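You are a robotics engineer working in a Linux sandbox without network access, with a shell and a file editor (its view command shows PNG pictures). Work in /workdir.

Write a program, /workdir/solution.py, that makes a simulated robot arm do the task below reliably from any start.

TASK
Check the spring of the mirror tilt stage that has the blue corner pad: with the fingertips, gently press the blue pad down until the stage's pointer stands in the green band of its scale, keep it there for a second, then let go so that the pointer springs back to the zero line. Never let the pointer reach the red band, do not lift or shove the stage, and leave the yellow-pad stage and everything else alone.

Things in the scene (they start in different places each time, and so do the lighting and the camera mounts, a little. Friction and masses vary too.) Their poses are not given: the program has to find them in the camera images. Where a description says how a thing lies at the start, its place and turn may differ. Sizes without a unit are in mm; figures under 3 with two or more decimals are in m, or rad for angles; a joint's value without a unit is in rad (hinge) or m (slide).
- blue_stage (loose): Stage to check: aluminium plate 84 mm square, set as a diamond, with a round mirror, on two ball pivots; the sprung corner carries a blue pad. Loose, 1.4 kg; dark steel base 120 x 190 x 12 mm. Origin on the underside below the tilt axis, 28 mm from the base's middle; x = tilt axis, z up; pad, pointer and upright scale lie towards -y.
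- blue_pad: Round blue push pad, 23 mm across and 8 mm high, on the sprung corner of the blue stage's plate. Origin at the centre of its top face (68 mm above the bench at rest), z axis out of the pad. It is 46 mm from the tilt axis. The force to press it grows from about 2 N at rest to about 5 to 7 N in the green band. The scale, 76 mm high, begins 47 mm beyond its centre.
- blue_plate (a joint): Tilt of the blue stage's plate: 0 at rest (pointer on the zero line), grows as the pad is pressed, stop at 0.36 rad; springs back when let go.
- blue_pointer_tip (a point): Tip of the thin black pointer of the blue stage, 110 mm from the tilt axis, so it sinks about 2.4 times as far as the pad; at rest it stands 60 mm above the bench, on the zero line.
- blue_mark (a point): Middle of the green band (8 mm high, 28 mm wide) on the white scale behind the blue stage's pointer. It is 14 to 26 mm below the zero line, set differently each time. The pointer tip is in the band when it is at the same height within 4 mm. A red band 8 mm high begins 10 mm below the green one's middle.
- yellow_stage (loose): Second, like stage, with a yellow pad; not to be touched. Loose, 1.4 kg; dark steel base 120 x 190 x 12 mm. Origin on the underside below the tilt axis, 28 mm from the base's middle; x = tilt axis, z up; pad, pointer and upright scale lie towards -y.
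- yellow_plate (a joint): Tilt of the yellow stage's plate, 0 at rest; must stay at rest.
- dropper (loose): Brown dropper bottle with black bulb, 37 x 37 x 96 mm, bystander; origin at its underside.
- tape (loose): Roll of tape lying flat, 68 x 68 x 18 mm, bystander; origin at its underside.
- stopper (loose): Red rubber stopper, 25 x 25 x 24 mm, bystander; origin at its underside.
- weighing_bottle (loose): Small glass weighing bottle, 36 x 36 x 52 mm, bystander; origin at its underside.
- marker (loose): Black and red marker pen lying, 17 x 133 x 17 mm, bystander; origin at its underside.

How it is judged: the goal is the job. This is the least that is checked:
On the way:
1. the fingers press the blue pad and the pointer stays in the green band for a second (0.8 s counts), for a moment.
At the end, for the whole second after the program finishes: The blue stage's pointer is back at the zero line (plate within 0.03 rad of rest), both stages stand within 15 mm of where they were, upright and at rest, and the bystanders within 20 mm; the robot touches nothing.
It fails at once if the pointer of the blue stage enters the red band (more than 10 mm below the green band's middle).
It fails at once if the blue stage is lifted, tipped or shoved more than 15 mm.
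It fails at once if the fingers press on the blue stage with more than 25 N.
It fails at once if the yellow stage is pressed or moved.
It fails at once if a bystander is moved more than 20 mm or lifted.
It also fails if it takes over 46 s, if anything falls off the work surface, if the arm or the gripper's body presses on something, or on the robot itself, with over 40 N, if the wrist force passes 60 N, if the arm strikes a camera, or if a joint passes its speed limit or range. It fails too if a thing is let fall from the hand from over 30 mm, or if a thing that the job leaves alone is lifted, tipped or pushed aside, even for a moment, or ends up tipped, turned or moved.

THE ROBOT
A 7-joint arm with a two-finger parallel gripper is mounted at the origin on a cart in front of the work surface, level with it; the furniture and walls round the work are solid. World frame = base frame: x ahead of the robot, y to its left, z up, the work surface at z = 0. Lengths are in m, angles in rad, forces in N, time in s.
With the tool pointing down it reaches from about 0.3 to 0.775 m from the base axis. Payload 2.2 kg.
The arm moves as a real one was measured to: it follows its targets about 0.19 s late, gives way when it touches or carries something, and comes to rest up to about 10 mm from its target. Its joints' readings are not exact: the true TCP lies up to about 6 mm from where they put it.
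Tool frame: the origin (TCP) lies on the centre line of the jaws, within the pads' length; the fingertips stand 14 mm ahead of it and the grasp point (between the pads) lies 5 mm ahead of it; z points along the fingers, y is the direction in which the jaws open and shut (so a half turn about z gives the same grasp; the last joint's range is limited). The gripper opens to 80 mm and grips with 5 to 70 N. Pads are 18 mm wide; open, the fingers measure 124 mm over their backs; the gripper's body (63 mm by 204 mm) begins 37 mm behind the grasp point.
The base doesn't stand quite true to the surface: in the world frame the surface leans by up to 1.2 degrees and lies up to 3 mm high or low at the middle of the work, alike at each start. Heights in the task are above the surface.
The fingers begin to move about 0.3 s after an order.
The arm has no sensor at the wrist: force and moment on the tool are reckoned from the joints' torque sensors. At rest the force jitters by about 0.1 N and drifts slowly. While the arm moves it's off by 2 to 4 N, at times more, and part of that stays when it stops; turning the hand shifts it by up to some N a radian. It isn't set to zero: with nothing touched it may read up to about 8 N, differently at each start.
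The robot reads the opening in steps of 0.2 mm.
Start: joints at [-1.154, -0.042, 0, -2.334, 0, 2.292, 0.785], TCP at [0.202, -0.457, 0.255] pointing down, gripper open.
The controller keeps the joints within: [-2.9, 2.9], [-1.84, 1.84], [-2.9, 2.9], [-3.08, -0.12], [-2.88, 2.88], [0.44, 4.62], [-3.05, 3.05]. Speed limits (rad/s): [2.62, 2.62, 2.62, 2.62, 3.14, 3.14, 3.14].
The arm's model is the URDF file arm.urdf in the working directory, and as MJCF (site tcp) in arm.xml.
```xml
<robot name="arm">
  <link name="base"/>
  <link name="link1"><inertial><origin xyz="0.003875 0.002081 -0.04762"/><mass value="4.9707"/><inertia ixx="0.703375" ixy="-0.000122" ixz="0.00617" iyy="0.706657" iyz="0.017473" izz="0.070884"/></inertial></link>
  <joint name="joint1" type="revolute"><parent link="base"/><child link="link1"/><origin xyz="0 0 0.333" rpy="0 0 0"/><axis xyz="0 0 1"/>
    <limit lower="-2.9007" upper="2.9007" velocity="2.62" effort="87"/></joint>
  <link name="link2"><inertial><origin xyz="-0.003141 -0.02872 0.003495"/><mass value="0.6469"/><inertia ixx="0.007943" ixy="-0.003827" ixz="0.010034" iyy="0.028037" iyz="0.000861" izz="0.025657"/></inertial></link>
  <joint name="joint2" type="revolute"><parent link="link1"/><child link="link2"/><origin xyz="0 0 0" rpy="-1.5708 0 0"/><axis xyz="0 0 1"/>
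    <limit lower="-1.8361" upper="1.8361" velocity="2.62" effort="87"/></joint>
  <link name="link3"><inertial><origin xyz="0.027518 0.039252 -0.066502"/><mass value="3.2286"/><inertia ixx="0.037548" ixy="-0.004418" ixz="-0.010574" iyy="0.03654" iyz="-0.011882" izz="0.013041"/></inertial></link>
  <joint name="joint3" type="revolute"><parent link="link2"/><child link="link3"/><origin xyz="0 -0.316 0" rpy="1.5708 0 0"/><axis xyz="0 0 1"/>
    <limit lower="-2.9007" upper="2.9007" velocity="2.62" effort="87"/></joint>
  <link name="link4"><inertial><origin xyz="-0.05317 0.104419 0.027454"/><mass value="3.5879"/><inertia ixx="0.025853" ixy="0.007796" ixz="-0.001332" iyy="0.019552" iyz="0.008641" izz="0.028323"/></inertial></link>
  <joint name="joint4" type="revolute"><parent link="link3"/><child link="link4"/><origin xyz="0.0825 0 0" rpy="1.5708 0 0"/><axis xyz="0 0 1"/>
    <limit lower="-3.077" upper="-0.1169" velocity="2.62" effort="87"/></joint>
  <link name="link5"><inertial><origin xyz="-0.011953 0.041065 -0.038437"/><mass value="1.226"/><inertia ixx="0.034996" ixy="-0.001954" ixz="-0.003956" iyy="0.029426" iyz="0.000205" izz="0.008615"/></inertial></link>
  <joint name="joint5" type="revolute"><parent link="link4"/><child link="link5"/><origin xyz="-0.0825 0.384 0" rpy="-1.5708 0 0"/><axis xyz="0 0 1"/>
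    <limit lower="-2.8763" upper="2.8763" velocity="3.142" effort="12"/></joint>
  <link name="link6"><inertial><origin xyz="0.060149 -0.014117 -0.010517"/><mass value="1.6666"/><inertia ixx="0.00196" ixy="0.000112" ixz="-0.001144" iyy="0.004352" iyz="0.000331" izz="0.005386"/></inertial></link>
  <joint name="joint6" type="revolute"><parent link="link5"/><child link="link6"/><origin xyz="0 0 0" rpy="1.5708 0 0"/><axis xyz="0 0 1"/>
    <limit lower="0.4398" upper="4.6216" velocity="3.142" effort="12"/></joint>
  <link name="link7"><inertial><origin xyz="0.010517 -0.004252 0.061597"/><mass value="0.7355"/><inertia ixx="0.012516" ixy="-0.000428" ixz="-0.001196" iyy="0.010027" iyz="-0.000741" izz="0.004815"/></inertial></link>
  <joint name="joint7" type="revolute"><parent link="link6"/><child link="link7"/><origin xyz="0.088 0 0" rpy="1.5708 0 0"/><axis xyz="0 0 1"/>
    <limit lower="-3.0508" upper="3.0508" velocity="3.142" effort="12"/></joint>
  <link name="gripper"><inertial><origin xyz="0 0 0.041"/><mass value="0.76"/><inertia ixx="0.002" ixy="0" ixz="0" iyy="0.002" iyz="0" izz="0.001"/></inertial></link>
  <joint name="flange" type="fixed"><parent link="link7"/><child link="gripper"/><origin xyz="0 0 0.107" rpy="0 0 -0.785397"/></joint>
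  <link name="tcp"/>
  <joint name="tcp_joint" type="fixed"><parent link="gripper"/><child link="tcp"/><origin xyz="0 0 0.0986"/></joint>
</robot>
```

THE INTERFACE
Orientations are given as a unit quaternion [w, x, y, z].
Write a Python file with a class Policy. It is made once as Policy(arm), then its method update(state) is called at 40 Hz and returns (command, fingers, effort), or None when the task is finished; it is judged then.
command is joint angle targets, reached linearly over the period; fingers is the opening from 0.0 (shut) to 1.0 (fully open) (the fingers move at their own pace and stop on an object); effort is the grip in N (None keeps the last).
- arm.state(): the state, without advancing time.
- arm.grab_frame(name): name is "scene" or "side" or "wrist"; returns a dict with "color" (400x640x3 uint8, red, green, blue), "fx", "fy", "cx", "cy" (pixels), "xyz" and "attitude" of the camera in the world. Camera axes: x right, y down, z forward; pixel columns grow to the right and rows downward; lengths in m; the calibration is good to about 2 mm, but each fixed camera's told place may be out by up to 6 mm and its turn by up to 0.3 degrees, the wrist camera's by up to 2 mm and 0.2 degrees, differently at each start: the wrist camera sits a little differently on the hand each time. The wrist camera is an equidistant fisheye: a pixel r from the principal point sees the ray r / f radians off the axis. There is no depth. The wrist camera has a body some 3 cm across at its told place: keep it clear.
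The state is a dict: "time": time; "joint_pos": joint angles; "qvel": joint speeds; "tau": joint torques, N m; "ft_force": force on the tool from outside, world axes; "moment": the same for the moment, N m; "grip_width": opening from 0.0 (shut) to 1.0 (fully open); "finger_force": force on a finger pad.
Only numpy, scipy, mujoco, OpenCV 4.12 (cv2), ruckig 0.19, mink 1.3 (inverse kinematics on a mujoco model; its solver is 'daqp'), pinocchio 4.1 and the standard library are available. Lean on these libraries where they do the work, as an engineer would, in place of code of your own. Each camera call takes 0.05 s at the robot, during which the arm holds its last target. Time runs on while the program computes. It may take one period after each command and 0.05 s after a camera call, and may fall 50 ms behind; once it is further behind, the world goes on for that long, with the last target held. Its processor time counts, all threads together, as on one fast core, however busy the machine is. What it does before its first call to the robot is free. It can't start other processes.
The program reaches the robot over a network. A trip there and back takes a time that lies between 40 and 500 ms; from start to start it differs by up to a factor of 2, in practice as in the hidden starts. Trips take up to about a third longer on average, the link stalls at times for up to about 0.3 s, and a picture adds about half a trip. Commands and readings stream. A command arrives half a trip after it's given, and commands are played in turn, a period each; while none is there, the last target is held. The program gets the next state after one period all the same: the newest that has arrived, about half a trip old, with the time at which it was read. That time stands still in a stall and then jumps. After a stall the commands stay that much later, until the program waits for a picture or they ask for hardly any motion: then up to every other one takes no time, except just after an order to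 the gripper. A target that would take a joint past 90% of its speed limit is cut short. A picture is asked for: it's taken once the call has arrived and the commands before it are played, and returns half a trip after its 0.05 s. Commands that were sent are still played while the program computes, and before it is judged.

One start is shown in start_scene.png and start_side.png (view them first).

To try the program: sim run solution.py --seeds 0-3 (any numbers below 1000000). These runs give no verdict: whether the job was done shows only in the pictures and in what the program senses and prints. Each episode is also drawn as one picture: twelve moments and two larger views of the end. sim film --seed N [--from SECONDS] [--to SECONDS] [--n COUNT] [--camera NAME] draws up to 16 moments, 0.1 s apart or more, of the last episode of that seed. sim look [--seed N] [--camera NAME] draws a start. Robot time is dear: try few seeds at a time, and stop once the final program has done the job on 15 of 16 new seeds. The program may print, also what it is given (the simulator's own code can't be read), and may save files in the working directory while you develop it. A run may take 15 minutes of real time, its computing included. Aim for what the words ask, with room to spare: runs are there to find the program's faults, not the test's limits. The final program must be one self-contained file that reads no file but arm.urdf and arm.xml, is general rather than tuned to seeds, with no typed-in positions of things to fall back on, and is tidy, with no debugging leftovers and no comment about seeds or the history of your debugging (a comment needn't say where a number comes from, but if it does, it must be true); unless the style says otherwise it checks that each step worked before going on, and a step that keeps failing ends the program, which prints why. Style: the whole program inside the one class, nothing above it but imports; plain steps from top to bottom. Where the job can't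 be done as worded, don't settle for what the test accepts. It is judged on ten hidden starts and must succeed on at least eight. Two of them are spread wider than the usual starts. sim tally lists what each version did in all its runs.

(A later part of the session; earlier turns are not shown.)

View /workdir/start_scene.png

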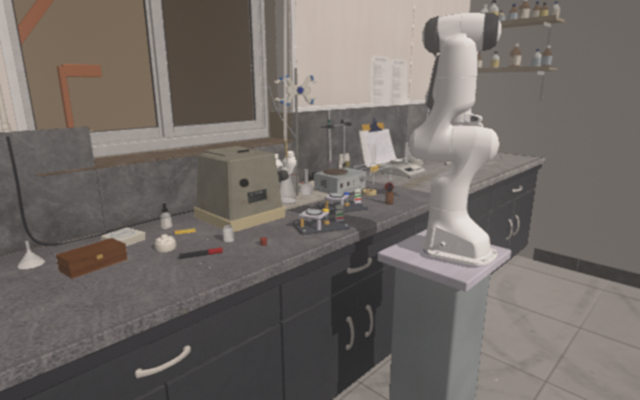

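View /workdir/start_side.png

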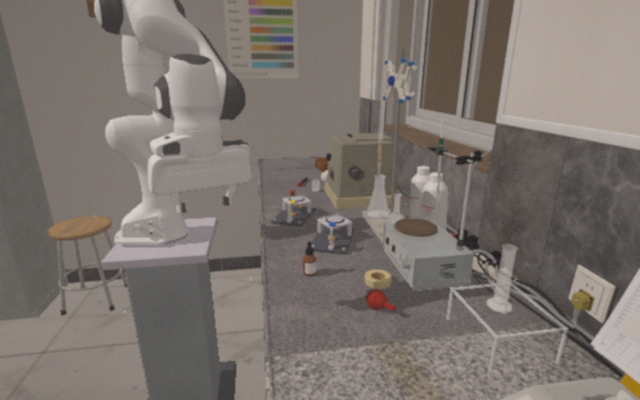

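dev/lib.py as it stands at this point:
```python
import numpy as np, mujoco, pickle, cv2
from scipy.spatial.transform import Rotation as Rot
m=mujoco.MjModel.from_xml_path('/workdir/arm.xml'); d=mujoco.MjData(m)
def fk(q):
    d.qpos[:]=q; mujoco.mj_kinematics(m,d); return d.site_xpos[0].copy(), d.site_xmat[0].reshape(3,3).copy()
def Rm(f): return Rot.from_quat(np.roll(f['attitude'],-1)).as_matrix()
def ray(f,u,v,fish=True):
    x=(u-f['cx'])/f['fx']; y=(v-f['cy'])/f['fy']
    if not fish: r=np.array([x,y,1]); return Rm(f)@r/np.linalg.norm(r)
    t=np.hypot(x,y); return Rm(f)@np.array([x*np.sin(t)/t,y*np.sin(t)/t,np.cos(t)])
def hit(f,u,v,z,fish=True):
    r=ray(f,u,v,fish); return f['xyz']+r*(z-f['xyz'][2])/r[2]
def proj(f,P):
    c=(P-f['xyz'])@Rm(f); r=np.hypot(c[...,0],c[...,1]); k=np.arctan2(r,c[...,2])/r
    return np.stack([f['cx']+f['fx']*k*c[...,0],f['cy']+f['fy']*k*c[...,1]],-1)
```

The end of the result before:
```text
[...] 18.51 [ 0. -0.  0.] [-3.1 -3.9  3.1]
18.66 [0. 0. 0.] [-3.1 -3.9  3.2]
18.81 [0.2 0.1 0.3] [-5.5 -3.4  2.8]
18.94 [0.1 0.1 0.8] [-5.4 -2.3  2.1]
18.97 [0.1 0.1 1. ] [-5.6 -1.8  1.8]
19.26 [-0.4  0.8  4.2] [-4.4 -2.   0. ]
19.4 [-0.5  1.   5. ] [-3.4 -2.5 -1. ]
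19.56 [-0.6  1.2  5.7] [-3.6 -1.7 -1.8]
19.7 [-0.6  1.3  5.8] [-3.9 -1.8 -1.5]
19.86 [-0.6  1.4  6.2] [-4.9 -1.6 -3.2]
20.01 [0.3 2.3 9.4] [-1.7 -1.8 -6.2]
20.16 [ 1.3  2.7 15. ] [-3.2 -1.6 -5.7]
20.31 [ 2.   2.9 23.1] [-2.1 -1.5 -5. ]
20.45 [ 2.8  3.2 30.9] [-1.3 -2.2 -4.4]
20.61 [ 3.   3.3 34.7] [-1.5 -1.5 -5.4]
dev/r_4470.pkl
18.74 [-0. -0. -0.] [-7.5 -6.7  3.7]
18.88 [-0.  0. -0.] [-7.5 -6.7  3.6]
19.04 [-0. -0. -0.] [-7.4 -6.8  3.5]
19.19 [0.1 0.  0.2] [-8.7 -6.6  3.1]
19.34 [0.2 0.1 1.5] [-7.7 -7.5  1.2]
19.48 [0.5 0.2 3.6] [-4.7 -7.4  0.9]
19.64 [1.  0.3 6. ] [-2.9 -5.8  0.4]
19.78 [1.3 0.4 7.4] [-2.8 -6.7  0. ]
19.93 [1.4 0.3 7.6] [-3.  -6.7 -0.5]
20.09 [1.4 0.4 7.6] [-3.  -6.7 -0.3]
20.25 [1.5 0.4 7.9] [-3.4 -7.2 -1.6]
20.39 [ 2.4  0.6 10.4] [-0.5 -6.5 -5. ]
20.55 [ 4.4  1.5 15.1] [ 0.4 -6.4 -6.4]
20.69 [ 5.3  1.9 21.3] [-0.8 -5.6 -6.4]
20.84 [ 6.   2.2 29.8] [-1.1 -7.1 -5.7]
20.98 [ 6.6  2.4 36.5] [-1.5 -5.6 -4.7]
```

```bash
cd /workdir; cat > dev/stress.py <<'E'
import sys,glob; sys.path.insert(0,'dev'); sys.path.insert(0,'.')
from lib import *
from solution import Policy
P=Policy(None); rng=np.random.default_rng(0); E=[]; miss=0; n=0; fm=0; fn_=0
for fn in glob.glob('dev/r_*.pkl'):
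    fr,log,rd=pickle.load(open(fn,'rb'))
    def deg(f):
        g=dict(f); g['color']=np.clip(f['color']*rng.uniform(.45,1.5)*rng.uniform(.88,1.12,3)+rng.normal(0,3,f['color'].shape),0,255).astype('u1'); return g
    for k in range(12):
        for i in range(3):
            r=P.find_stage(deg(fr[i][1])); fn_+=1; fm+= r is None or abs(r[1]-rd[0][2])>.1
        for i,pad,yaw,r in rd:
            f=fr[i][1]; s=(pad-fr[2][1]['xyz']); s/=s[2]
            x=P.measure_scale(deg(f),pad+s*rng.uniform(-.004,.004)+rng.uniform(-.001,.001,3),yaw+rng.uniform(-.03,.03)); n+=1
            if x is None: miss+=1
            else: E.append(((x[1]-x[0])-(r[1]-r[0]))*1e3*(r[0]>.015))
print(n,miss,np.abs(E).max(),np.percentile(np.abs(E),99),fn_,fm)
E
python dev/stress.py; cat solution.py
```

```text
648 57 1.0487186801032764 0.7380792331195503 108 0
import cv2
import mink
import mujoco
import numpy as np
import ruckig
from scipy import ndimage, signal
from scipy.spatial.transform import Rotation


class Policy:
    """Presses the blue pad with shut fingers while the wrist camera reads the scale.

    Stage frame: origin on the bench below the tilt axis, x along that axis, z up,
    pad and scale towards -y. The scale is printed on the side that faces -x.
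    """

    PERIOD = 0.025

    # The stage, in its own frame (m).
    PAD_TOP = np.array([0.0, -0.046, 0.068])
    PAD_MIDDLE = np.array([0.0, -0.046, 0.063])  # middle of the pad's outline as seen from above
    PAD_RADIUS = 0.0115
    POINTER_LENGTH = 0.110
    LEVER = 2.4  # how much further the pointer's tip sinks than the pad
    ZERO_HEIGHT = 0.060
    SCALE_MIDDLE_Y = -0.107
    SCALE_FACE_X = 0.0044  # the pointer swings in the plane x = 0, in front of this face

    # The hand (m, rad). Heights are those of the fingertips above the pad.
    FINGERTIP = 0.014
    PRESS_OFFSET = np.array([0.0, -0.005, 0.0])  # keeps the fingers' edge off the mirror's ring
    SURVEY_TCP = np.array([0.50, 0.0, 0.33])  # middle of the arm's reach
    HIGH, LOW, READY = 0.160, 0.028, 0.005
    LAST_JOINT_LIMIT = 2.93
    # Turning from down to up, joint friction swings the hand outwards over the first of the lift.
    REVERSAL_SWING, REVERSAL_LIFT = 0.008, 0.020

    # The press (m, N, s).
    ZERO_TOLERANCE = 0.002
    AIM_TOLERANCE = 0.0012
    HOLD_TOLERANCE = 0.0025
    STEP_GAIN = 0.33  # hand step per pointer error; under 1 / LEVER, so that steps fall short
    STEP_LIMITS = (0.0005, 0.0035)
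    PRESS_FORCE_LIMIT = 16.0
    BUMP_FORCE = 22.0
    HOLD_TIME = 1.2
    DEADLINE = 41.0

    def __init__(self, arm):
        self.model = mujoco.MjModel.from_xml_path("arm.xml")
        self.kinematics = mink.Configuration(self.model)
        self.arm = arm
        self.state = None
        self.command = None
        self.sag = np.zeros(3)  # what must be added to a TCP target for the soft arm to get there
        self.way_out = None
        self.program = self.run()

    def update(self, state):
        self.state = state
        if self.command is None:
            self.command = np.array(state["joint_pos"])
        try:
            next(self.program)
        except StopIteration:
            return None
        return self.command, 0.0, 20.0

    # ------------------------------------------------------------------ the job

    def run(self):
        try:
            yield from self.check_spring()
        except RuntimeError as reason:
            print(f"Stopped: {reason}")
        if self.way_out is not None:
            yield from self.move_joints(self.way_out, speed=0.6, guarded=False)
            yield from self.wait(0.4)

    def check_spring(self):
        # 1. Shut the fingers and find the blue stage from above.
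        pad, yaw = yield from self.survey()
        if self.state["grip_width"] > 0.05:
            raise RuntimeError("the fingers did not shut")

        # 2. Go above the pad, with the camera on the printed side of the scale.
        yield from self.move_joints(self.facing_scale(pad, yaw), speed=1.6)
        yield from self.wait(0.4)
        self.way_out = self.command
        hand = self.tool_pose(self.command)[1]
        pad, yaw = yield from self.look_again(pad)

        # 3. Go down and measure the pad's place and height from close by.
        yield from self.move_tool(self.above(pad, yaw, self.LOW), hand, speed=0.8)
        pad, yaw = yield from self.look_again(pad)

        # 4. Line the fingertips up just over the pad and read the scale at rest.
        yield from self.line_up(self.above(pad, yaw, self.READY), hand)
        rest, green = yield from self.read_scale(pad, yaw)
        if abs(rest) > self.ZERO_TOLERANCE:
            raise RuntimeError(f"the pointer is {rest * 1e3:.1f} mm off the zero line at rest")
        print(f"The green band is {green * 1e3:.1f} mm below the zero line.")

        # 5. Press until the pointer stands in the green band, and keep it there.
        pressed = yield from self.press(pad, yaw, hand, green)

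        # 6. Let go without dragging the stage, and see that the pointer has sprung back.
        self.sag[:2] -= self.REVERSAL_SWING * pad[:2] / np.linalg.norm(pad[:2])
        yield from self.move_tool(pressed + [0.0, 0.0, self.REVERSAL_LIFT], hand, speed=0.08)
        self.sag[2] = 0.0
        yield from self.move_tool(self.above(pad, yaw, self.LOW), hand, speed=0.15)
        drop, _ = yield from self.read_scale(pad, yaw)
        if abs(drop) > self.ZERO_TOLERANCE:
            raise RuntimeError(f"the pointer stays {drop * 1e3:.1f} mm below the zero line")
        print(f"Done: the pointer is back at the zero line ({drop * 1e3:+.1f} mm).")

    def survey(self):
        """Look down on the bench, ahead and then to each side, until the blue stage is seen."""
        ahead = self.solve(self.SURVEY_TCP, self.pointing_down(0.0),
                           np.r_[0.0, self.command[1:]])
        for turn in (0.0, -0.4, 0.4):
            yield from self.move_joints(np.r_[ahead[0] + turn, ahead[1:]], speed=1.2)
            yield from self.wait(0.4)
            found = self.find_stage(self.arm.grab_frame("wrist"))
            if found is not None:
                return found
        raise RuntimeError("no stage with a blue pad is to be seen")

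    def look_again(self, expected_pad):
        for _ in range(3):
            frame = self.arm.grab_frame("wrist")
            found = self.find_stage(frame)
            if found is not None and np.linalg.norm(found[0] - expected_pad) < 0.035:
                return self.range_pad(frame, *found), found[1]
            yield from self.wait(0.2)
        raise RuntimeError("the blue pad is not where it was seen before")

    def line_up(self, goal, hand):
        """Bring the TCP to the goal, making up for how far the arm rests from its target."""
        for _ in range(5):
            yield from self.move_tool(goal, hand, speed=0.3)
            miss = goal - self.tool_pose(self.state["joint_pos"])[0]
            if np.linalg.norm(miss[:2]) < 0.002 and abs(miss[2]) < 0.006:
                return
            self.sag += 0.8 * miss
        if np.linalg.norm(miss[:2]) > 0.004 or abs(miss[2]) > 0.010:
            raise RuntimeError("the fingertips can't be lined up with the pad")

    def press(self, pad, yaw, hand, green):
        """Look and step until the pointer has stayed in the band; returns the last TCP goal."""
        goal = self.above(pad, yaw, self.READY)
        lowest_touch = self.above(pad, yaw, -0.010)[2]
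        touch = goal[2]
        free_force = self.state["ft_force"][2]
        held_since = None
        while self.state["time"] < self.DEADLINE:
            drop, _ = yield from self.read_scale(pad, yaw)
            now = self.arm.state()["time"]
            error = green - drop
            force = self.state["ft_force"][2] - free_force
            height = self.tool_pose(self.state["joint_pos"])[0][2]
            if drop < self.ZERO_TOLERANCE:
                touch = height
            if abs(error) < (self.AIM_TOLERANCE if held_since is None else self.HOLD_TOLERANCE):
                held_since = now if held_since is None else held_since
                if now - held_since >= self.HOLD_TIME:
                    print(f"Held at {drop * 1e3:.1f} mm for {now - held_since:.1f} s "
                          f"with about {force:.0f} N.")
                    return goal
                yield from self.wait(0.2)
                continue
            held_since = None
            if force > self.PRESS_FORCE_LIMIT:
                raise RuntimeError(f"the pad does not give way to {force:.0f} N")
            if touch < lowest_touch or touch - height > drop / self.LEVER + 0.005:
                raise RuntimeError("the pointer does not follow the fingers")
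            goal[2] -= np.sign(error) * np.clip(self.STEP_GAIN * abs(error), *self.STEP_LIMITS)
            yield from self.move_tool(goal, hand, speed=0.08)
        raise RuntimeError("the pointer did not settle in the green band in time")

    def read_scale(self, pad, yaw):
        for _ in range(4):
            reading = self.measure_scale(self.arm.grab_frame("wrist"), pad, yaw)
            if reading is not None:
                return reading
            yield from self.wait(0.1)
        raise RuntimeError("the scale can't be read")

    # ------------------------------------------------------------------- vision

    def find_stage(self, frame):
        """The pad's middle, taken to be at its nominal height, and the stage's yaw; or None."""
        hsv = cv2.cvtColor(frame["color"], cv2.COLOR_RGB2HSV)
        blue = cv2.inRange(hsv, (98, 120, 35), (128, 255, 255))
        yaws = np.radians(np.arange(-180, 180, 1.0))
        best, best_contrast = None, 0.12
        for contour in cv2.findContours(blue, cv2.RETR_EXTERNAL, cv2.CHAIN_APPROX_NONE)[0]:
            if cv2.contourArea(contour) < 40:
                continue
            rays = self.rays(frame, cv2.convexHull(contour)[:, 0])
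            if rays[:, 2].max() > -0.3:
                continue
            outline = frame["xyz"] + rays * (self.PAD_MIDDLE[2] - frame["xyz"][2]) / rays[:, 2:]
            moments = cv2.moments((outline[:, :2] * 1e3).astype(np.float32))
            if not 0.6 < moments["m00"] / (np.pi * (self.PAD_RADIUS * 1e3) ** 2) < 2.4:
                continue
            pad = np.r_[np.array([moments["m10"], moments["m01"]]) / moments["m00"] / 1e3,
                        self.PAD_MIDDLE[2]]
            contrast = self.ring_contrast(frame, pad[None], yaws)
            contrast = ndimage.gaussian_filter1d(contrast, 1.5, mode="wrap")
            if contrast.max() > best_contrast:
                best, best_contrast = (pad, yaws[contrast.argmax()]), contrast.max()
        return best

    def range_pad(self, frame, pad, yaw):
        """Slide the pad along its line of sight to where the mirror's ring has the right size."""
        sight = (pad - frame["xyz"]) / (pad[2] - frame["xyz"][2])
        pads = pad + np.arange(-0.020, 0.020, 0.0005)[:, None] * sight
        contrast = self.ring_contrast(frame, pads, np.array([yaw]))
        return pads[contrast >= contrast.max() - 0.15 * np.ptp(contrast)].mean(axis=0)

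    def ring_contrast(self, frame, pads, yaws):
        """How well each guess puts a black ring between a pale mirror and a pale plate."""
        around = np.linspace(0, 2 * np.pi, 36, endpoint=False)
        circles = np.vstack([np.c_[r * np.cos(around), r * np.sin(around), np.full(36, z)]
                             for r, z in ((0.023, 0.065), (0.029, 0.063), (0.036, 0.060))])
        turns = Rotation.from_euler("z", yaws[:, None]).as_matrix()
        points = pads[:, None] + (circles - self.PAD_MIDDLE) @ turns.transpose(0, 2, 1)
        grey = cv2.cvtColor(frame["color"], cv2.COLOR_RGB2GRAY).astype(np.float32)
        mirror, ring, plate = np.split(self.sample(frame, grey, points), 3, axis=1)
        pale = np.minimum(mirror, plate)
        return ((pale - ring) / (pale + ring + 1.0)).mean(axis=1)

    def measure_scale(self, frame, pad, yaw):
        """How far the pointer's tip and the green band's middle are below the zero line; or None."""
        # Redraw the scale's face as if seen square on: rows run down, columns away from the pad.
        cell = 0.00025
        ys, zs = np.arange(-0.082, -0.132, -cell), np.arange(0.072, 0.010, -cell)
        turn = Rotation.from_euler("z", yaw).as_matrix()
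        origin = pad - turn @ self.PAD_MIDDLE
        face = np.stack(np.broadcast_arrays(self.SCALE_FACE_X, ys, zs[:, None]), axis=-1)
        picture = self.sample(frame, frame["color"].astype(np.float32), origin + face @ turn.T)

        # The green band. Its far end, which the pointer never covers, gives its height.
        greenness = picture[..., 1] - np.maximum(picture[..., 0], picture[..., 2])
        is_green = greenness > max(10.0, 0.4 * np.percentile(greenness, 97))
        columns = np.flatnonzero(is_green.sum(axis=0) * cell > 0.002)
        if len(columns) == 0 or not 0.020 < np.ptp(columns) * cell < 0.034:
            return None
        band_y = ys[columns[[0, -1]]].mean()
        far_end = greenness[:, np.abs(ys - (band_y - 0.009)) < 0.002].mean(axis=1)
        band_z = zs[far_end > 0.5 * far_end.max()].mean()

        # The near half has no ticks: its only black lines are the zero line and the pointer.
        strip_y = band_y + 0.006
        brightness = picture.max(axis=2)[:, np.abs(ys - strip_y) < 0.003].mean(axis=1)
        darkness = -np.log(ndimage.gaussian_filter1d(brightness, 1.0) + 5.0)
        _, lines = signal.find_peaks(darkness, prominence=0.2, wlen=int(0.008 / cell), width=0)
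        line_z = zs[0] - cell * (lines["left_ips"] + lines["right_ips"]) / 2
        strength = lines["prominences"]
        on_top = (np.abs(line_z - band_z - 0.020) < 0.008) & (line_z > self.ZERO_HEIGHT - 0.008)
        if not on_top.any():
            return None
        zero_z = line_z[on_top].max()
        below = (line_z < zero_z - 0.002) & (line_z > band_z - 0.022)
        if not below.any():
            return None
        pointer_z = line_z[below][strength[below].argmax()]

        # Take out the parallax: follow the line of sight back to the plane the pointer swings in.
        seen = np.array([self.SCALE_FACE_X, strip_y, pointer_z])
        sight = turn.T @ (frame["xyz"] - origin) - seen
        point = seen - sight * seen[0] / sight[0]
        axis_y = band_y - self.SCALE_MIDDLE_Y
        tilt = np.arctan2(zero_z - point[2], axis_y - point[1])
        return self.POINTER_LENGTH * np.sin(tilt), zero_z - band_z

    @staticmethod
    def camera_axes(frame):
        return Rotation.from_quat(np.roll(frame["attitude"], -1)).as_matrix()

    def rays(self, frame, pixels):
        """World directions seen by pixels of the fisheye."""
        offset = (pixels - [frame["cx"], frame["cy"]]) / [frame["fx"], frame["fy"]]
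        angle = np.linalg.norm(offset, axis=1, keepdims=True)
        return np.c_[offset * np.sinc(angle / np.pi), np.cos(angle)] @ self.camera_axes(frame).T

    def sample(self, frame, image, points):
        """The fisheye image's values at a grid of world points."""
        x, y, z = np.moveaxis((points - frame["xyz"]) @ self.camera_axes(frame), -1, 0)
        radius = np.hypot(x, y) + 1e-12
        scale = np.arctan2(radius, z) / radius
        columns = (frame["cx"] + frame["fx"] * scale * x).astype(np.float32)
        rows = (frame["cy"] + frame["fy"] * scale * y).astype(np.float32)
        return cv2.remap(image, columns, rows, cv2.INTER_LINEAR)

    # ------------------------------------------------------------------- motion

    def above(self, pad, yaw, height):
        """Where the TCP is when the fingertips are this high over the pressing point."""
        offset = self.PAD_TOP - self.PAD_MIDDLE + self.PRESS_OFFSET
        return pad + Rotation.from_euler("z", yaw).apply(offset) + [0, 0, height + self.FINGERTIP]

    def facing_scale(self, pad, yaw):
        """Joints for the high look, the camera as near the stage's -x as the last joint allows."""
        bearing = np.arctan2(pad[1], pad[0])
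        last = (bearing + np.pi / 4 - yaw) % (2 * np.pi) - np.pi
        last = np.clip(last, -self.LAST_JOINT_LIMIT, self.LAST_JOINT_LIMIT)
        hand = self.pointing_down(bearing + np.pi / 4 - last)
        guess = np.r_[bearing, self.command[1:6], last]
        return self.solve(self.above(pad, yaw, self.HIGH), hand, guess)

    @staticmethod
    def pointing_down(heading):
        """Tool axes with the fingers down and the camera towards the heading."""
        return Rotation.from_euler("xz", [np.pi, heading]).as_matrix()

    def tool_pose(self, joints):
        self.kinematics.update(np.asarray(joints))
        pose = self.kinematics.get_transform_frame_to_world("tcp", "site")
        return pose.translation(), pose.rotation().as_matrix()

    def solve(self, position, axes, guess):
        task = mink.FrameTask("tcp", "site", position_cost=1.0, orientation_cost=0.5)
        task.set_target(mink.SE3.from_rotation_and_translation(mink.SO3.from_matrix(axes), position))
        self.kinematics.update(guess)
        for _ in range(40):
            if np.linalg.norm(task.compute_error(self.kinematics)) < 2e-5:
                return self.kinematics.q
            step = mink.solve_ik(self.kinematics, [task], 1.0, "daqp", damping=1e-4)
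            self.kinematics.integrate_inplace(step, 1.0)
        raise RuntimeError(f"{np.round(position, 3)} is out of reach")

    def move_tool(self, position, axes, speed):
        yield from self.move_joints(self.solve(position + self.sag, axes, self.command), speed)
        yield from self.wait(0.4)

    def move_joints(self, target, speed, guarded=True):
        """A smooth move along a straight line in joint space, broken off if the hand bumps."""
        motion = ruckig.InputParameter(7)
        motion.current_position = self.command
        motion.target_position = target
        motion.max_velocity = [speed] * 7
        motion.max_acceleration = [1.0 + 2.0 * speed] * 7
        motion.max_jerk = [20.0] * 7
        motion.synchronization = ruckig.Synchronization.Phase
        path = ruckig.Trajectory(7)
        ruckig.Ruckig(7).calculate(motion, path)
        start_force = np.array(self.state["ft_force"])
        for time in np.arange(self.PERIOD, path.duration + self.PERIOD, self.PERIOD):
            if guarded and np.linalg.norm(self.state["ft_force"] - start_force) > self.BUMP_FORCE:
                raise RuntimeError("the hand bumped into something")
            self.command = np.array(path.at_time(min(time, path.duration))[0])
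            yield

    def wait(self, duration):
        for _ in range(round(duration / self.PERIOD)):
            yield
```

```bash
cd /workdir; cat > dev/why.py <<'E'
import sys,collections
C=collections.Counter()
def prof(fr,ev,arg):
    if ev=='return' and fr.f_code.co_name=='measure_scale' and arg is None:
        L=fr.f_locals; C[fr.f_lineno]+=1
        if C[fr.f_lineno]<8: print(fr.f_lineno, len(L['columns']) and (L['columns'][[0,-1]]), np.percentile(L['greenness'],[50,80,97]).round(), L.get('line_z'),L.get('band_z'))
import numpy as np
sys.setprofile(prof); exec(open('dev/stress.py').read()); print(C)
E
python dev/why.py
```

```text
249 [ 26 199] [17. 24. 69.] None None
249 [  0 199] [16. 23. 64.] None None
249 [ 36 187] [ 5.  8. 32.] None None
249 [ 12 199] [11. 16. 44.] None None
249 [  1 199] [12. 17. 45.] None None
249 [ 42 199] [18. 26. 73.] None None
249 [ 15 199] [17. 25. 72.] None None
267 [ 35 168] [24. 36. 76.] [0.06062279 0.05479477] 0.03237499999999996
267 [ 39 169] [19. 28. 66.] [0.05827519 0.05257878] 0.030249999999999957
648 57 1.0487186801032764 0.7380792331195503 108 0
Counter({249: 55, 267: 2})
```

```bash
cd /workdir; python - <<'E'
s=open('solution.py').read()
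def rep(a,b):
    global s
    assert s.count(a)==1,a
    s=s.replace(a,b)
rep("""origin + face @ turn.T)
""","""origin + face @ turn.T)
        light = np.median(picture, axis=(0, 1)) + 1.0  # most of it is white or grey
        picture *= light.mean() / light
""")
rep("        self.model = mujoco.MjModel.from_xml_path(\"arm.xml\")\n        self.kinematics = mink.Configuration(self.model)\n","        self.kinematics = mink.Configuration(mujoco.MjModel.from_xml_path(\"arm.xml\"))\n")
rep("        self.way_out = None\n","        self.way_out = None  # joints high above the pad, gone back to whether done or stopped\n")
rep("over the first of the lift","early in the lift")
open('solution.py','w').write(s)
E
python dev/why.py && sim run solution.py --seeds 100-105
```

```text
250 [ 23 163] [-1.  3. 62.] None None
250 [ 32 177] [-2.  4. 65.] None None
648 2 0.8570637628521304 0.703569801825778 108 0
Counter({250: 2})
seed 100: ran (22.31 s)
  peaks (forces smoothed over 0.04 s; joint_speed as a share of its limit): {'wrist_N': 8.58, 'joint_speed': 0.5}
  printed:
    The green band is 17.5 mm below the zero line.
    Held at 17.0 mm for 1.5 s with about 6 N.
    Done: the pointer is back at the zero line (+0.0 mm).
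seed 101: ran (20.86 s)
  peaks (forces smoothed over 0.04 s; joint_speed as a share of its limit): {'wrist_N': 6.55, 'joint_speed': 0.46}
  printed:
    The green band is 19.4 mm below the zero line.
    Held at 18.5 mm for 1.4 s with about 7 N.
    Done: the pointer is back at the zero line (+0.0 mm).
seed 102: ran (21.98 s)
  peaks (forces smoothed over 0.04 s; joint_speed as a share of its limit): {'wrist_N': 7.66, 'joint_speed': 0.51}
  printed:
    The green band is 17.8 mm below the zero line.
    Held at 16.7 mm for 1.4 s with about 7 N.
    Done: the pointer is back at the zero line (+0.3 mm).
seed 103: ran (21.32 s)
  peaks (forces smoothed over 0.04 s; joint_speed as a share of its limit): {'wrist_N': 7.45, 'joint_speed': 0.48}
  printed:
    The green band is 22.2 mm below the zero line.
    Held at 21.2 mm for 1.5 s with about 7 N.
    Done: the pointer is back at the zero line (+0.1 mm).
seed 104: ran (24.34 s)
  peaks (forces smoothed over 0.04 s; joint_speed as a share of its limit): {'wrist_N': 7.85, 'joint_speed': 0.51}
  printed:
    The green band is 27.7 mm below the zero line.
    Held at 26.9 mm for 1.6 s with about 8 N.
    Stopped: the scale can't be read
seed 105: ran (23.17 s)
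  peaks (forces smoothed over 0.04 s; joint_speed as a share of its limit): {'wrist_N': 7.83, 'joint_speed': 0.51}
  printed:
    The green band is 18.4 mm below the zero line.
    Held at 17.4 mm for 1.5 s with about 7 N.
    Done: the pointer is back at the zero line (+0.3 mm).
seed 100 drawn, picture: /workdir/pics/film_20_100.png
seed 101 drawn, picture: /workdir/pics/film_20_101.png
seed 102 drawn, picture: /workdir/pics/film_20_102.png
seed 103 drawn, picture: /workdir/pics/film_20_103.png
seed 104 drawn, picture: /workdir/pics/film_20_104.png
seed 105 drawn, picture: /workdir/pics/film_20_105.png
6 run
```

```bash
cd /workdir; cat solution.py dev/tail.py > dev/logged.py; mkdir -p dev/old; mv dev/r_*.pkl dev/old/; sim run dev/logged.py --seeds 104; python -c "
import sys,glob; sys.path.insert(0,'dev')
from lib import *
from solution import Policy
P=Policy(None)
fr,log,rd=pickle.load(open(glob.glob('dev/r_*')[0],'rb')); i0,pad,yaw,_=rd[0]; print(pad,yaw)
R=Rot.from_euler('z',yaw).as_matrix(); o=pad-R@P.PAD_MIDDLE
Y,Z=np.meshgrid(np.arange(-70,-135,-.2),np.arange(85,0,-.2)); out=[]
held=[r[0] for r in rd if r[3] and r[3][0]>.02][-1]
for i in (2,i0,held,-1):
    im=P.sample(fr[i][1],fr[i][1]['color'],o+np.stack([0*Y+4.4,Y,Z],-1)@R.T/1e3)[...,::-1].copy(); im[25::50,::8]=(0,0,255); out.append(im)
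top=np.hstack(out)[:,:1280]
cv2.imwrite('/tmp/a.png',np.vstack([top,np.hstack([fr[i][1]['color'][...,::-1] for i in (2,held)])]))"
```

View /tmp/a.png

```text
seed 104: ran (24.54 s)
  peaks (forces smoothed over 0.04 s; joint_speed as a share of its limit): {'wrist_N': 7.83, 'joint_speed': 0.51}
  printed:
    find 2.2167 (array([481. , 286.9,  63. ]), np.float64(2.5))
    find 4.1583 (array([485.4, 291.4,  63. ]), np.float64(2.48))
    find 5.5917 (array([483.4, 291.5,  63. ]), np.float64(2.51))
    7.47 [ 0.2 27.6] [-0.1  1.2  7.6] [-0.7 -3.1  2.3]
    The green band is 27.6 mm below the zero line.
    7.65 [ 0.2 27.6] [-0.1  1.2  7.6] [-0.5 -3.2  2.3]
    8.51 [ 0.2 27.6] [0.1 1.6 3.7] [ 0.4 -2.3  2.9]
    9.34 [ 0.3 27.5] [0.1 1.6 0.9] [-0.  -3.4  5.5]
    10.18 [ 2.1 27.5] [0.1 1.5 0.1] [ 0.3 -3.3  5.4]
    11.02 [ 5.9 27.3] [ 0.1  1.  -1.4] [ 0.7 -1.9  6.8]
    11.84 [ 9.9 27.4] [ 0.   0.6 -2.7] [0.1 0.  7.4]
    12.69 [14.6 27.4] [ 0.   0.2 -4.3] [ 0.5 -1.6  8.3]
    13.53 [19.5 27.4] [-0.  -0.2 -6. ] [ 0.8 -1.1  8.7]
    14.35 [23.  27.2] [-0.  -0.5 -7.3] [ 1.2 -0.5 11.4]
    15.16 [24.9 27.2] [-0.1 -0.6 -8.1] [-0.1 -2.  12.2]
    15.9 [25.9 27.2] [-0.1 -0.7 -8.5] [-0.  -1.4 12.9]
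    16.63 [26.7 27.2] [-0.1 -0.8 -8.8] [-0.6 -1.7 12.6]
    17.03 [26.7 27.2] [-0.1 -0.8 -8.8] [-0.6 -1.7 12.7]
    17.42 [26.7 27.3] [-0.1 -0.8 -8.8] [-0.5 -1.6 12.7]
    17.83 [26.7 27.2] [-0.1 -0.8 -8.8] [-0.7 -1.7 12.5]
    Held at 26.7 mm for 1.2 s with about 10 N.
    20.49 None [-0.2  0.  25.5] [ 1.9 -1.4  3.6]
    20.78 None [-0.1  0.1 25.4] [ 1.6 -1.7  3.6]
    21.08 None [-0.1  0.1 25.4] [ 1.7 -1.8  3.6]
    21.43 None [-0.1  0.1 25.4] [ 1.6 -1.7  3.8]
    Stopped: the scale can't be read
    tag 4810
seed 104 drawn, picture: /workdir/pics/film_21_104.png
1 run
[0.4822445  0.29226325 0.061     ] 2.5132741228718345
```

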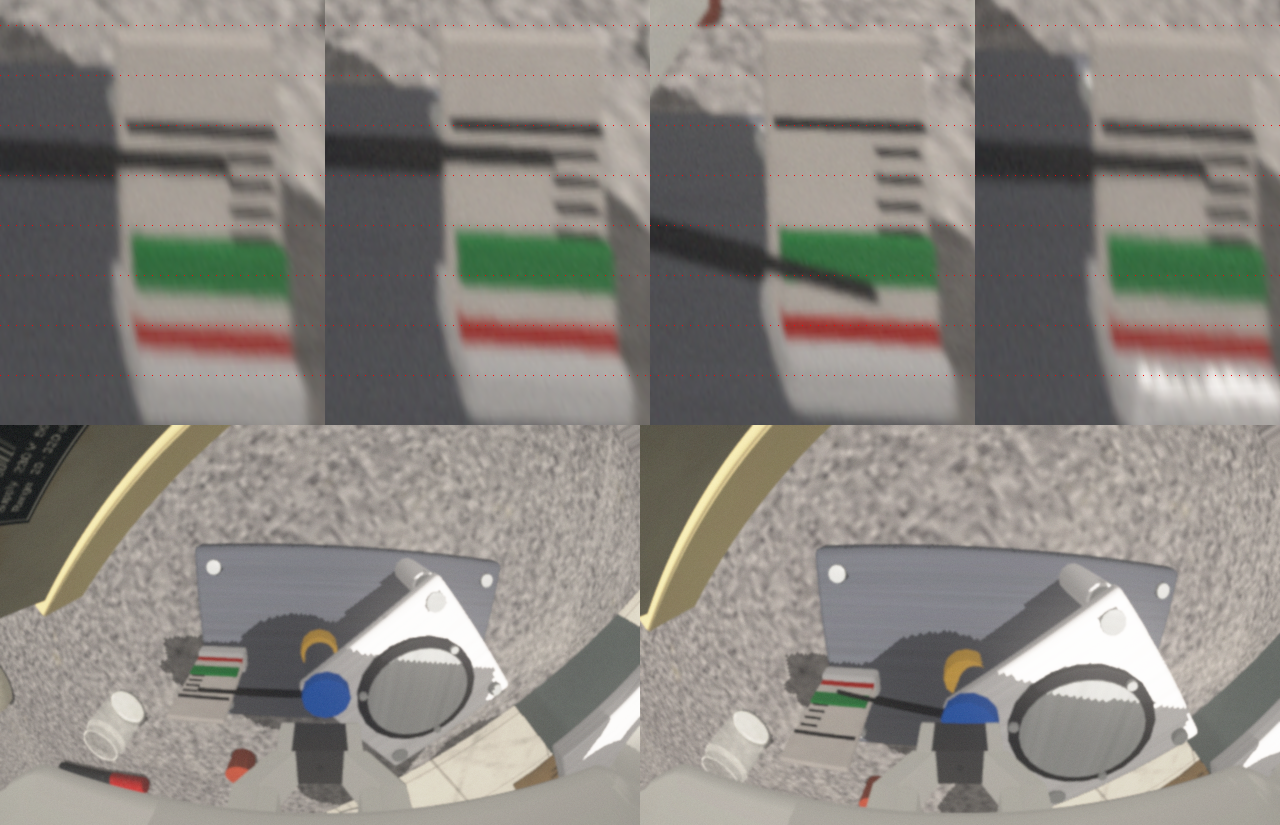

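```bash
cd /workdir; python - <<'E'
s=open('solution.py').read()
def rep(a,b):
    global s
    assert s.count(a)==1,a
    s=s.replace(a,b)
rep("""        far_end = greenness[:, np.abs(ys - (band_y - 0.009)) < 0.002].mean(axis=1)
        band_z = zs[far_end > 0.5 * far_end.max()].mean()
""","""        far_end = np.abs(ys - (band_y - 0.009)) < 0.002
        profile = greenness[:, far_end].mean(axis=1)
        band_z = zs[profile > 0.5 * profile.max()].mean()
""")
rep("""        on_top = (np.abs(line_z - band_z - 0.020) < 0.008) & (line_z > self.ZERO_HEIGHT - 0.008)
""","""        on_top = (np.abs(line_z - band_z - 0.021) < 0.010) & (line_z > self.ZERO_HEIGHT - 0.008)
""")
rep("""        # Take out the parallax""","""        # The redrawn face may slant a little, so the band is compared with the zero line's far end.
        by_zero = np.abs(zs - zero_z) < 0.0025
        profile = picture.max(axis=2)[by_zero][:, far_end].mean(axis=1)
        band_depth = zs[by_zero][profile < profile.min() + 0.3 * np.ptp(profile)].mean() - band_z

        # Take out the parallax""")
rep("np.sin(tilt), zero_z - band_z","np.sin(tilt), band_depth")
open('solution.py','w').write(s)
E
python -c "
import sys,glob; sys.path.insert(0,'dev')
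from lib import *
from solution import Policy
P=Policy(None); np.set_printoptions(precision=1,suppress=True,linewidth=200)
for fn in glob.glob('dev/r_*')+glob.glob('dev/old/r_*'):
    fr,log,rd=pickle.load(open(fn,'rb')); print(np.array([P.measure_scale(fr[i][1],p,y) for i,p,y,_ in rd]).T*1e3)
"; sim run solution.py --seeds 200-207
```

```text
[[ 0.2  0.2  0.2  0.3  2.1  5.9  9.9 14.6 19.5 23.  24.9 25.9 26.7 26.7 26.7 26.7  0.2  0.1  0.1  0.1]
 [26.9 26.9 27.1 26.9 26.9 26.9 26.8 26.9 27.  26.8 26.8 26.8 26.6 26.6 26.8 26.6 27.4 27.5 27.5 27.5]]
[[-0.1 -0.1 -0.1  0.  -0.1  0.2  2.2  7.4 12.6 18.3 22.  23.4 24.4 25.1 25.1 25.1 25.1 25.1 -0.1]
 [25.3 25.3 25.3 25.3 25.4 25.4 25.4 25.4 25.4 25.4 25.5 25.5 25.4 25.4 25.5 25.5 25.4 25.5 25. ]]
[[ 0.1  0.1  0.1  0.2  1.1  3.7  8.2 13.3 17.7 19.7 20.8 21.6 21.6 21.6 21.6 21.6  0.1]
 [22.1 22.1 22.3 22.  22.1 22.1 22.3 22.3 22.3 22.3 22.3 22.3 22.1 22.1 22.1 22.1 22.1]]
[[-0.3 -0.3 -0.1 -0.2 -0.2 -0.2  5.1 10.5 16.5 21.5 23.6 24.7 25.3 25.4 25.4 25.3 25.3 -0. ]
 [25.8 25.6 25.8 25.5 25.6 25.4 25.6 25.6 25.5 25.6 25.5 25.5 25.5 25.5 25.5 25.5 25.5 25.6]]
seed 200: ran (20.74 s)
  peaks (forces smoothed over 0.04 s; joint_speed as a share of its limit): {'wrist_N': 6.54, 'joint_speed': 0.51}
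  printed:
    The green band is 20.5 mm below the zero line.
    Held at 19.4 mm for 1.5 s with about 7 N.
    Done: the pointer is back at the zero line (+0.3 mm).
seed 201: ran (22.25 s)
  peaks (forces smoothed over 0.04 s; joint_speed as a share of its limit): {'wrist_N': 7.98, 'joint_speed': 0.51}
  printed:
    The green band is 27.1 mm below the zero line.
    Held at 26.0 mm for 1.2 s with about 9 N.
    Done: the pointer is back at the zero line (+0.3 mm).
seed 202: ran (23.07 s)
  peaks (forces smoothed over 0.04 s; joint_speed as a share of its limit): {'wrist_N': 9.7, 'joint_speed': 0.51}
  printed:
    The green band is 24.6 mm below the zero line.
    Held at 23.5 mm for 1.4 s with about 9 N.
    Done: the pointer is back at the zero line (+0.0 mm).
seed 203: ran (22.68 s)
  peaks (forces smoothed over 0.04 s; joint_speed as a share of its limit): {'wrist_N': 8.08, 'joint_speed': 0.46}
  printed:
    The green band is 27.8 mm below the zero line.
    Held at 27.1 mm for 1.3 s with about 9 N.
    Done: the pointer is back at the zero line (+0.0 mm).
seed 204: ran (22.47 s)
  peaks (forces smoothed over 0.04 s; joint_speed as a share of its limit): {'wrist_N': 8.06, 'joint_speed': 0.46}
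  printed:
    The green band is 25.8 mm below the zero line.
    Held at 24.7 mm for 1.6 s with about 9 N.
    Done: the pointer is back at the zero line (+0.0 mm).
seed 205: ran (22.52 s)
  peaks (forces smoothed over 0.04 s; joint_speed as a share of its limit): {'wrist_N': 8.28, 'joint_speed': 0.47}
  printed:
    The green band is 28.5 mm below the zero line.
    Held at 27.8 mm for 1.4 s with about 9 N.
    Done: the pointer is back at the zero line (+0.1 mm).
seed 206: ran (22.57 s)
  peaks (forces smoothed over 0.04 s; joint_speed as a share of its limit): {'wrist_N': 8.87, 'joint_speed': 0.51}
  printed:
    The green band is 22.1 mm below the zero line.
    Held at 21.3 mm for 1.3 s with about 8 N.
    Done: the pointer is back at the zero line (+0.0 mm).
seed 207: ran (22.44 s)
  peaks (forces smoothed over 0.04 s; joint_speed as a share of its limit): {'wrist_N': 9.15, 'joint_speed': 0.47}
  printed:
    The green band is 28.4 mm below the zero line.
    Held at 27.4 mm for 1.3 s with about 8 N.
    Done: the pointer is back at the zero line (-0.1 mm).
seed 200 drawn, picture: /workdir/pics/film_29_200.png
seed 201 drawn, picture: /workdir/pics/film_29_201.png
seed 202 drawn, picture: /workdir/pics/film_29_202.png
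seed 203 drawn, picture: /workdir/pics/film_29_203.png
seed 204 drawn, picture: /workdir/pics/film_29_204.png
seed 205 drawn, picture: /workdir/pics/film_29_205.png
seed 206 drawn, picture: /workdir/pics/film_29_206.png
seed 207 drawn, picture: /workdir/pics/film_29_207.png
8 run
```

```bash
cd /workdir; cat > dev/ruler.py <<'E'
import sys,glob; sys.path.insert(0,'dev'); sys.path.insert(0,'.')
from lib import *
from solution import Policy
from scipy import signal
P=Policy(None); np.set_printoptions(precision=2,suppress=True,linewidth=200)
sets=[]
for fn in glob.glob('dev/r_*')+glob.glob('dev/old/r_*'):
    fr,log,rd=pickle.load(open(fn,'rb')); k=[r for r in rd if r[3] and r[3][0]>.009][0]; sets.append((fn,fr[k[0]][1],k[1],k[2],fr[2][1]))
for n in ('4531','5361'):
    fr,log=pickle.load(open(f'dev/e2_{n}.pkl','rb')); p,y=P.find_stage(fr[5][1]); sets.append((n,fr[16][1],P.range_pad(fr[5][1],p,y),y,fr[5][1]))
out=[]
for fn,f,pad,yaw,f2 in sets:
    R=Rot.from_euler('z',yaw).as_matrix(); o=pad-R@P.PAD_MIDDLE
    ys,zs=np.arange(-85,-130,-.1),np.arange(82,10,-.1)
    im=P.sample(f,f['color'].astype('f4'),o+np.stack(np.broadcast_arrays(4.4,ys,zs[:,None]),-1)@R.T/1e3); out.append(im[::2,::2,::-1])
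    lin=(im/255)**2.2
    g=lin[...,1]-lin[...,0]; c=np.flatnonzero((g>.5*np.percentile(g,97)).sum(0)>20); yc=ys[c[[0,-1]]].mean()
    pr=lin[:,abs(ys-(yc-10))<1.5].mean(1)
    pk,_=signal.find_peaks(-pr[:,1],prominence=.2*np.percentile(pr[:,1],80),wlen=50)
    e=lambda v:zs[np.flatnonzero(v>.5*v.max())[[0,-1]]]
    print(fn,'cam',R.T@(f['xyz']-o)*1e3,'w',np.ptp(ys[c]).round(1),'ticks',zs[pk][:5],'green',e(pr[:,1]-pr[:,0]),'red',e(pr[:,0]-pr[:,1]),'read',P.measure_scale(f,pad,yaw)[1].round(4))
cv2.imwrite('/tmp/a.png',np.hstack(out)*1.3)
E
python dev/ruler.py
```

View /tmp/a.png

```text
dev/r_4810.pkl cam [-82.44 -48.75 157.29] w 31.5 ticks [59.6 54.3 48.9 43.8 17.9] green [37.8 27.2] red [21.3 15.2] read 0.0268
dev/old/r_5161.pkl cam [-82.23 -50.72 155.64] w 27.9 ticks [59.2 54.5 49.8 44.9 40. ] green [38.1 34.9] red [81.3 19.8] read 0.0254
dev/old/r_4521.pkl cam [-82.62 -48.08 155.82] w 29.4 ticks [59.6 54.7 50.  45.1 23.4] green [42.2 33.1] red [27. 20.] read 0.0223
dev/old/r_4470.pkl cam [-81.51 -48.58 154.11] w 28.5 ticks [59.  54.1 49.  44.1 39.5] green [38.3 28.1] red [22.5 18.4] read 0.0256
4531 cam [-82.13 -49.44 160.91] w 28.4 ticks [59.3 54.5 49.6 44.6 39.9] green [38.9 28.3] red [23.1 19.2] read 0.0255
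5361 cam [-84.42 -47.44 163.93] w 30.5 ticks [60.7 55.9 50.3] green [49.7 40. ] red [34.  25.1] read 0.0159
[ WARN:0@0.879] global loadsave.cpp:1063 imwrite_ Unsupported depth image for selected encoder is fallbacked to CV_8U.
```

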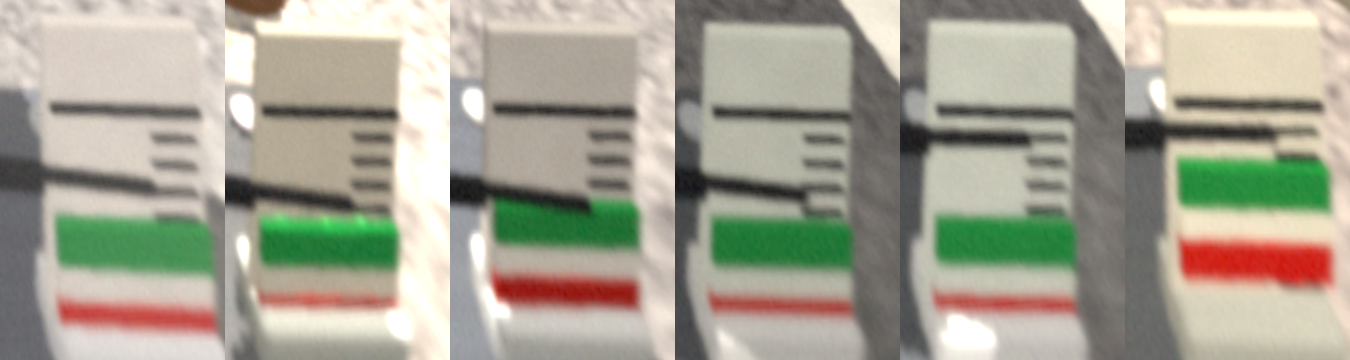

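```bash
cd /workdir; cat > dev/ruler2.py <<'E'
import sys,glob; sys.path.insert(0,'dev'); sys.path.insert(0,'.')
from lib import *
from solution import Policy
from scipy import signal
P=Policy(None); np.set_printoptions(precision=2,suppress=True,linewidth=200)
sets=[]
for fn in glob.glob('dev/r_*')+glob.glob('dev/old/r_*'):
    fr,log,rd=pickle.load(open(fn,'rb')); k=[r for r in rd if r[3] and r[3][0]>.02][0]; sets.append((fn,[fr[i][1] for i in (1,-1,2,3,k[0])],k[1],k[2]))
for n in ('4531','5361'):
    fr,log=pickle.load(open(f'dev/e2_{n}.pkl','rb')); p,y=P.find_stage(fr[5][1]); sets.append((n,[fr[i][1] for i in (1,2,-1,5,16)],P.range_pad(fr[5][1],p,y),y))
rows=[]
for fn,fs,pad,yaw in sets:
  print(fn); out=[]
  for f in fs:
    R=Rot.from_euler('z',yaw).as_matrix(); o=pad-R@P.PAD_MIDDLE; c=R.T@(f['xyz']-o)*1e3
    ys,zs=np.arange(-85,-130,-.1),np.arange(82,10,-.1)
    im=cv2.remap(f['color'].astype('f4'),proj(f,o+np.stack(np.broadcast_arrays(4.4,ys,zs[:,None]),-1)@R.T/1e3).astype('f4'),None,cv2.INTER_CUBIC); out.append(im[::3,::3,::-1])
    lin=(im.clip(0)/255)**2.2
    g=lin[...,1]-lin[...,0]; cc=np.flatnonzero((g>.5*np.percentile(g,97)).sum(0)>20); yc=ys[cc[[0,-1]]].mean()
    pr=lin[:,abs(ys-(yc-9))<2].mean(1); gg=pr[:,1]-pr[:,0]; gg-=np.median(gg); e=zs[np.flatnonzero(gg>.5*gg.max())[[0,-1]]]
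    pk,_=signal.find_peaks(-pr[:,1],prominence=.1*np.percentile(pr[:,1],80),wlen=50); t=zs[pk]; t=t[(t>e[0]+2)&(t<66)]
    if len(t)>1:
        s=(t[0]-t[-1])/(len(t)-1)/5; print('  slope %.2f scale %.3f n %d top %.1f bottom %.1f mid %.1f'%((c[2]-40)/(4.4-c[0]),s,len(t),*((t[0]-e)/s),(t[0]-e.mean())/s),' raw mid %.1f'%(t[0]-e.mean()))
  rows.append(np.hstack(out))
cv2.imwrite('/tmp/a.png',np.vstack([np.hstack(rows[i:i+2]) for i in (0,2,4)]).clip(0,255).astype('u1'))
E
python dev/ruler2.py
```

```text
dev/r_4810.pkl
  slope 1.69 scale 1.067 n 4 top 20.6 bottom 31.5 mid 26.1  raw mid 27.8
  slope 1.59 scale 1.067 n 4 top 20.4 bottom 30.8 mid 25.6  raw mid 27.3
  slope 1.46 scale 1.067 n 4 top 20.3 bottom 30.5 mid 25.4  raw mid 27.1
  slope 1.30 scale 1.073 n 4 top 20.0 bottom 30.1 mid 25.1  raw mid 26.9
dev/old/r_5161.pkl
  slope 1.67 scale 0.940 n 4 top 22.0 bottom 26.3 mid 24.1  raw mid 22.7
  slope 1.73 scale 0.950 n 5 top 22.2 bottom 26.5 mid 24.4  raw mid 23.1
  slope 1.50 scale 0.945 n 5 top 22.3 bottom 26.3 mid 24.3  raw mid 23.0
  slope 1.29 scale 0.960 n 4 top 22.0 bottom 25.6 mid 23.8  raw mid 22.8
dev/old/r_4521.pkl
  slope 1.70 scale 0.953 n 4 top 17.9 bottom 28.8 mid 23.4  raw mid 22.3
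  slope 1.73 scale 0.940 n 4 top 17.9 bottom 28.9 mid 23.4  raw mid 22.0
  slope 1.49 scale 0.960 n 4 top 17.9 bottom 28.1 mid 23.0  raw mid 22.1
  slope 1.29 scale 0.960 n 4 top 18.2 bottom 27.9 mid 23.1  raw mid 22.1
dev/old/r_4470.pkl
  slope 1.71 scale 0.960 n 4 top 21.6 bottom 33.1 mid 27.3  raw mid 26.2
  slope 1.73 scale 0.947 n 4 top 21.8 bottom 33.6 mid 27.7  raw mid 26.2
  slope 1.49 scale 0.967 n 4 top 21.3 bottom 32.4 mid 26.8  raw mid 25.9
  slope 1.28 scale 0.967 n 4 top 21.3 bottom 32.0 mid 26.6  raw mid 25.7
4531
  slope 2.08 scale 0.960 n 4 top 21.4 bottom 33.8 mid 27.6  raw mid 26.4
  slope 1.73 scale 0.960 n 4 top 21.6 bottom 32.9 mid 27.2  raw mid 26.1
  slope 1.62 scale 0.960 n 4 top 21.5 bottom 32.7 mid 27.1  raw mid 26.0
  slope 1.40 scale 0.967 n 4 top 21.1 bottom 32.0 mid 26.5  raw mid 25.6
5361
  slope 2.08 scale 1.000 n 2 top 10.6 bottom 22.3 mid 16.4  raw mid 16.4
  slope 1.73 scale 1.040 n 2 top 10.9 bottom 21.0 mid 15.9  raw mid 16.5
  slope 1.64 scale 1.020 n 2 top 10.9 bottom 21.3 mid 16.1  raw mid 16.4
  slope 1.40 scale 1.020 n 2 top 10.7 bottom 20.7 mid 15.7  raw mid 16.0
```

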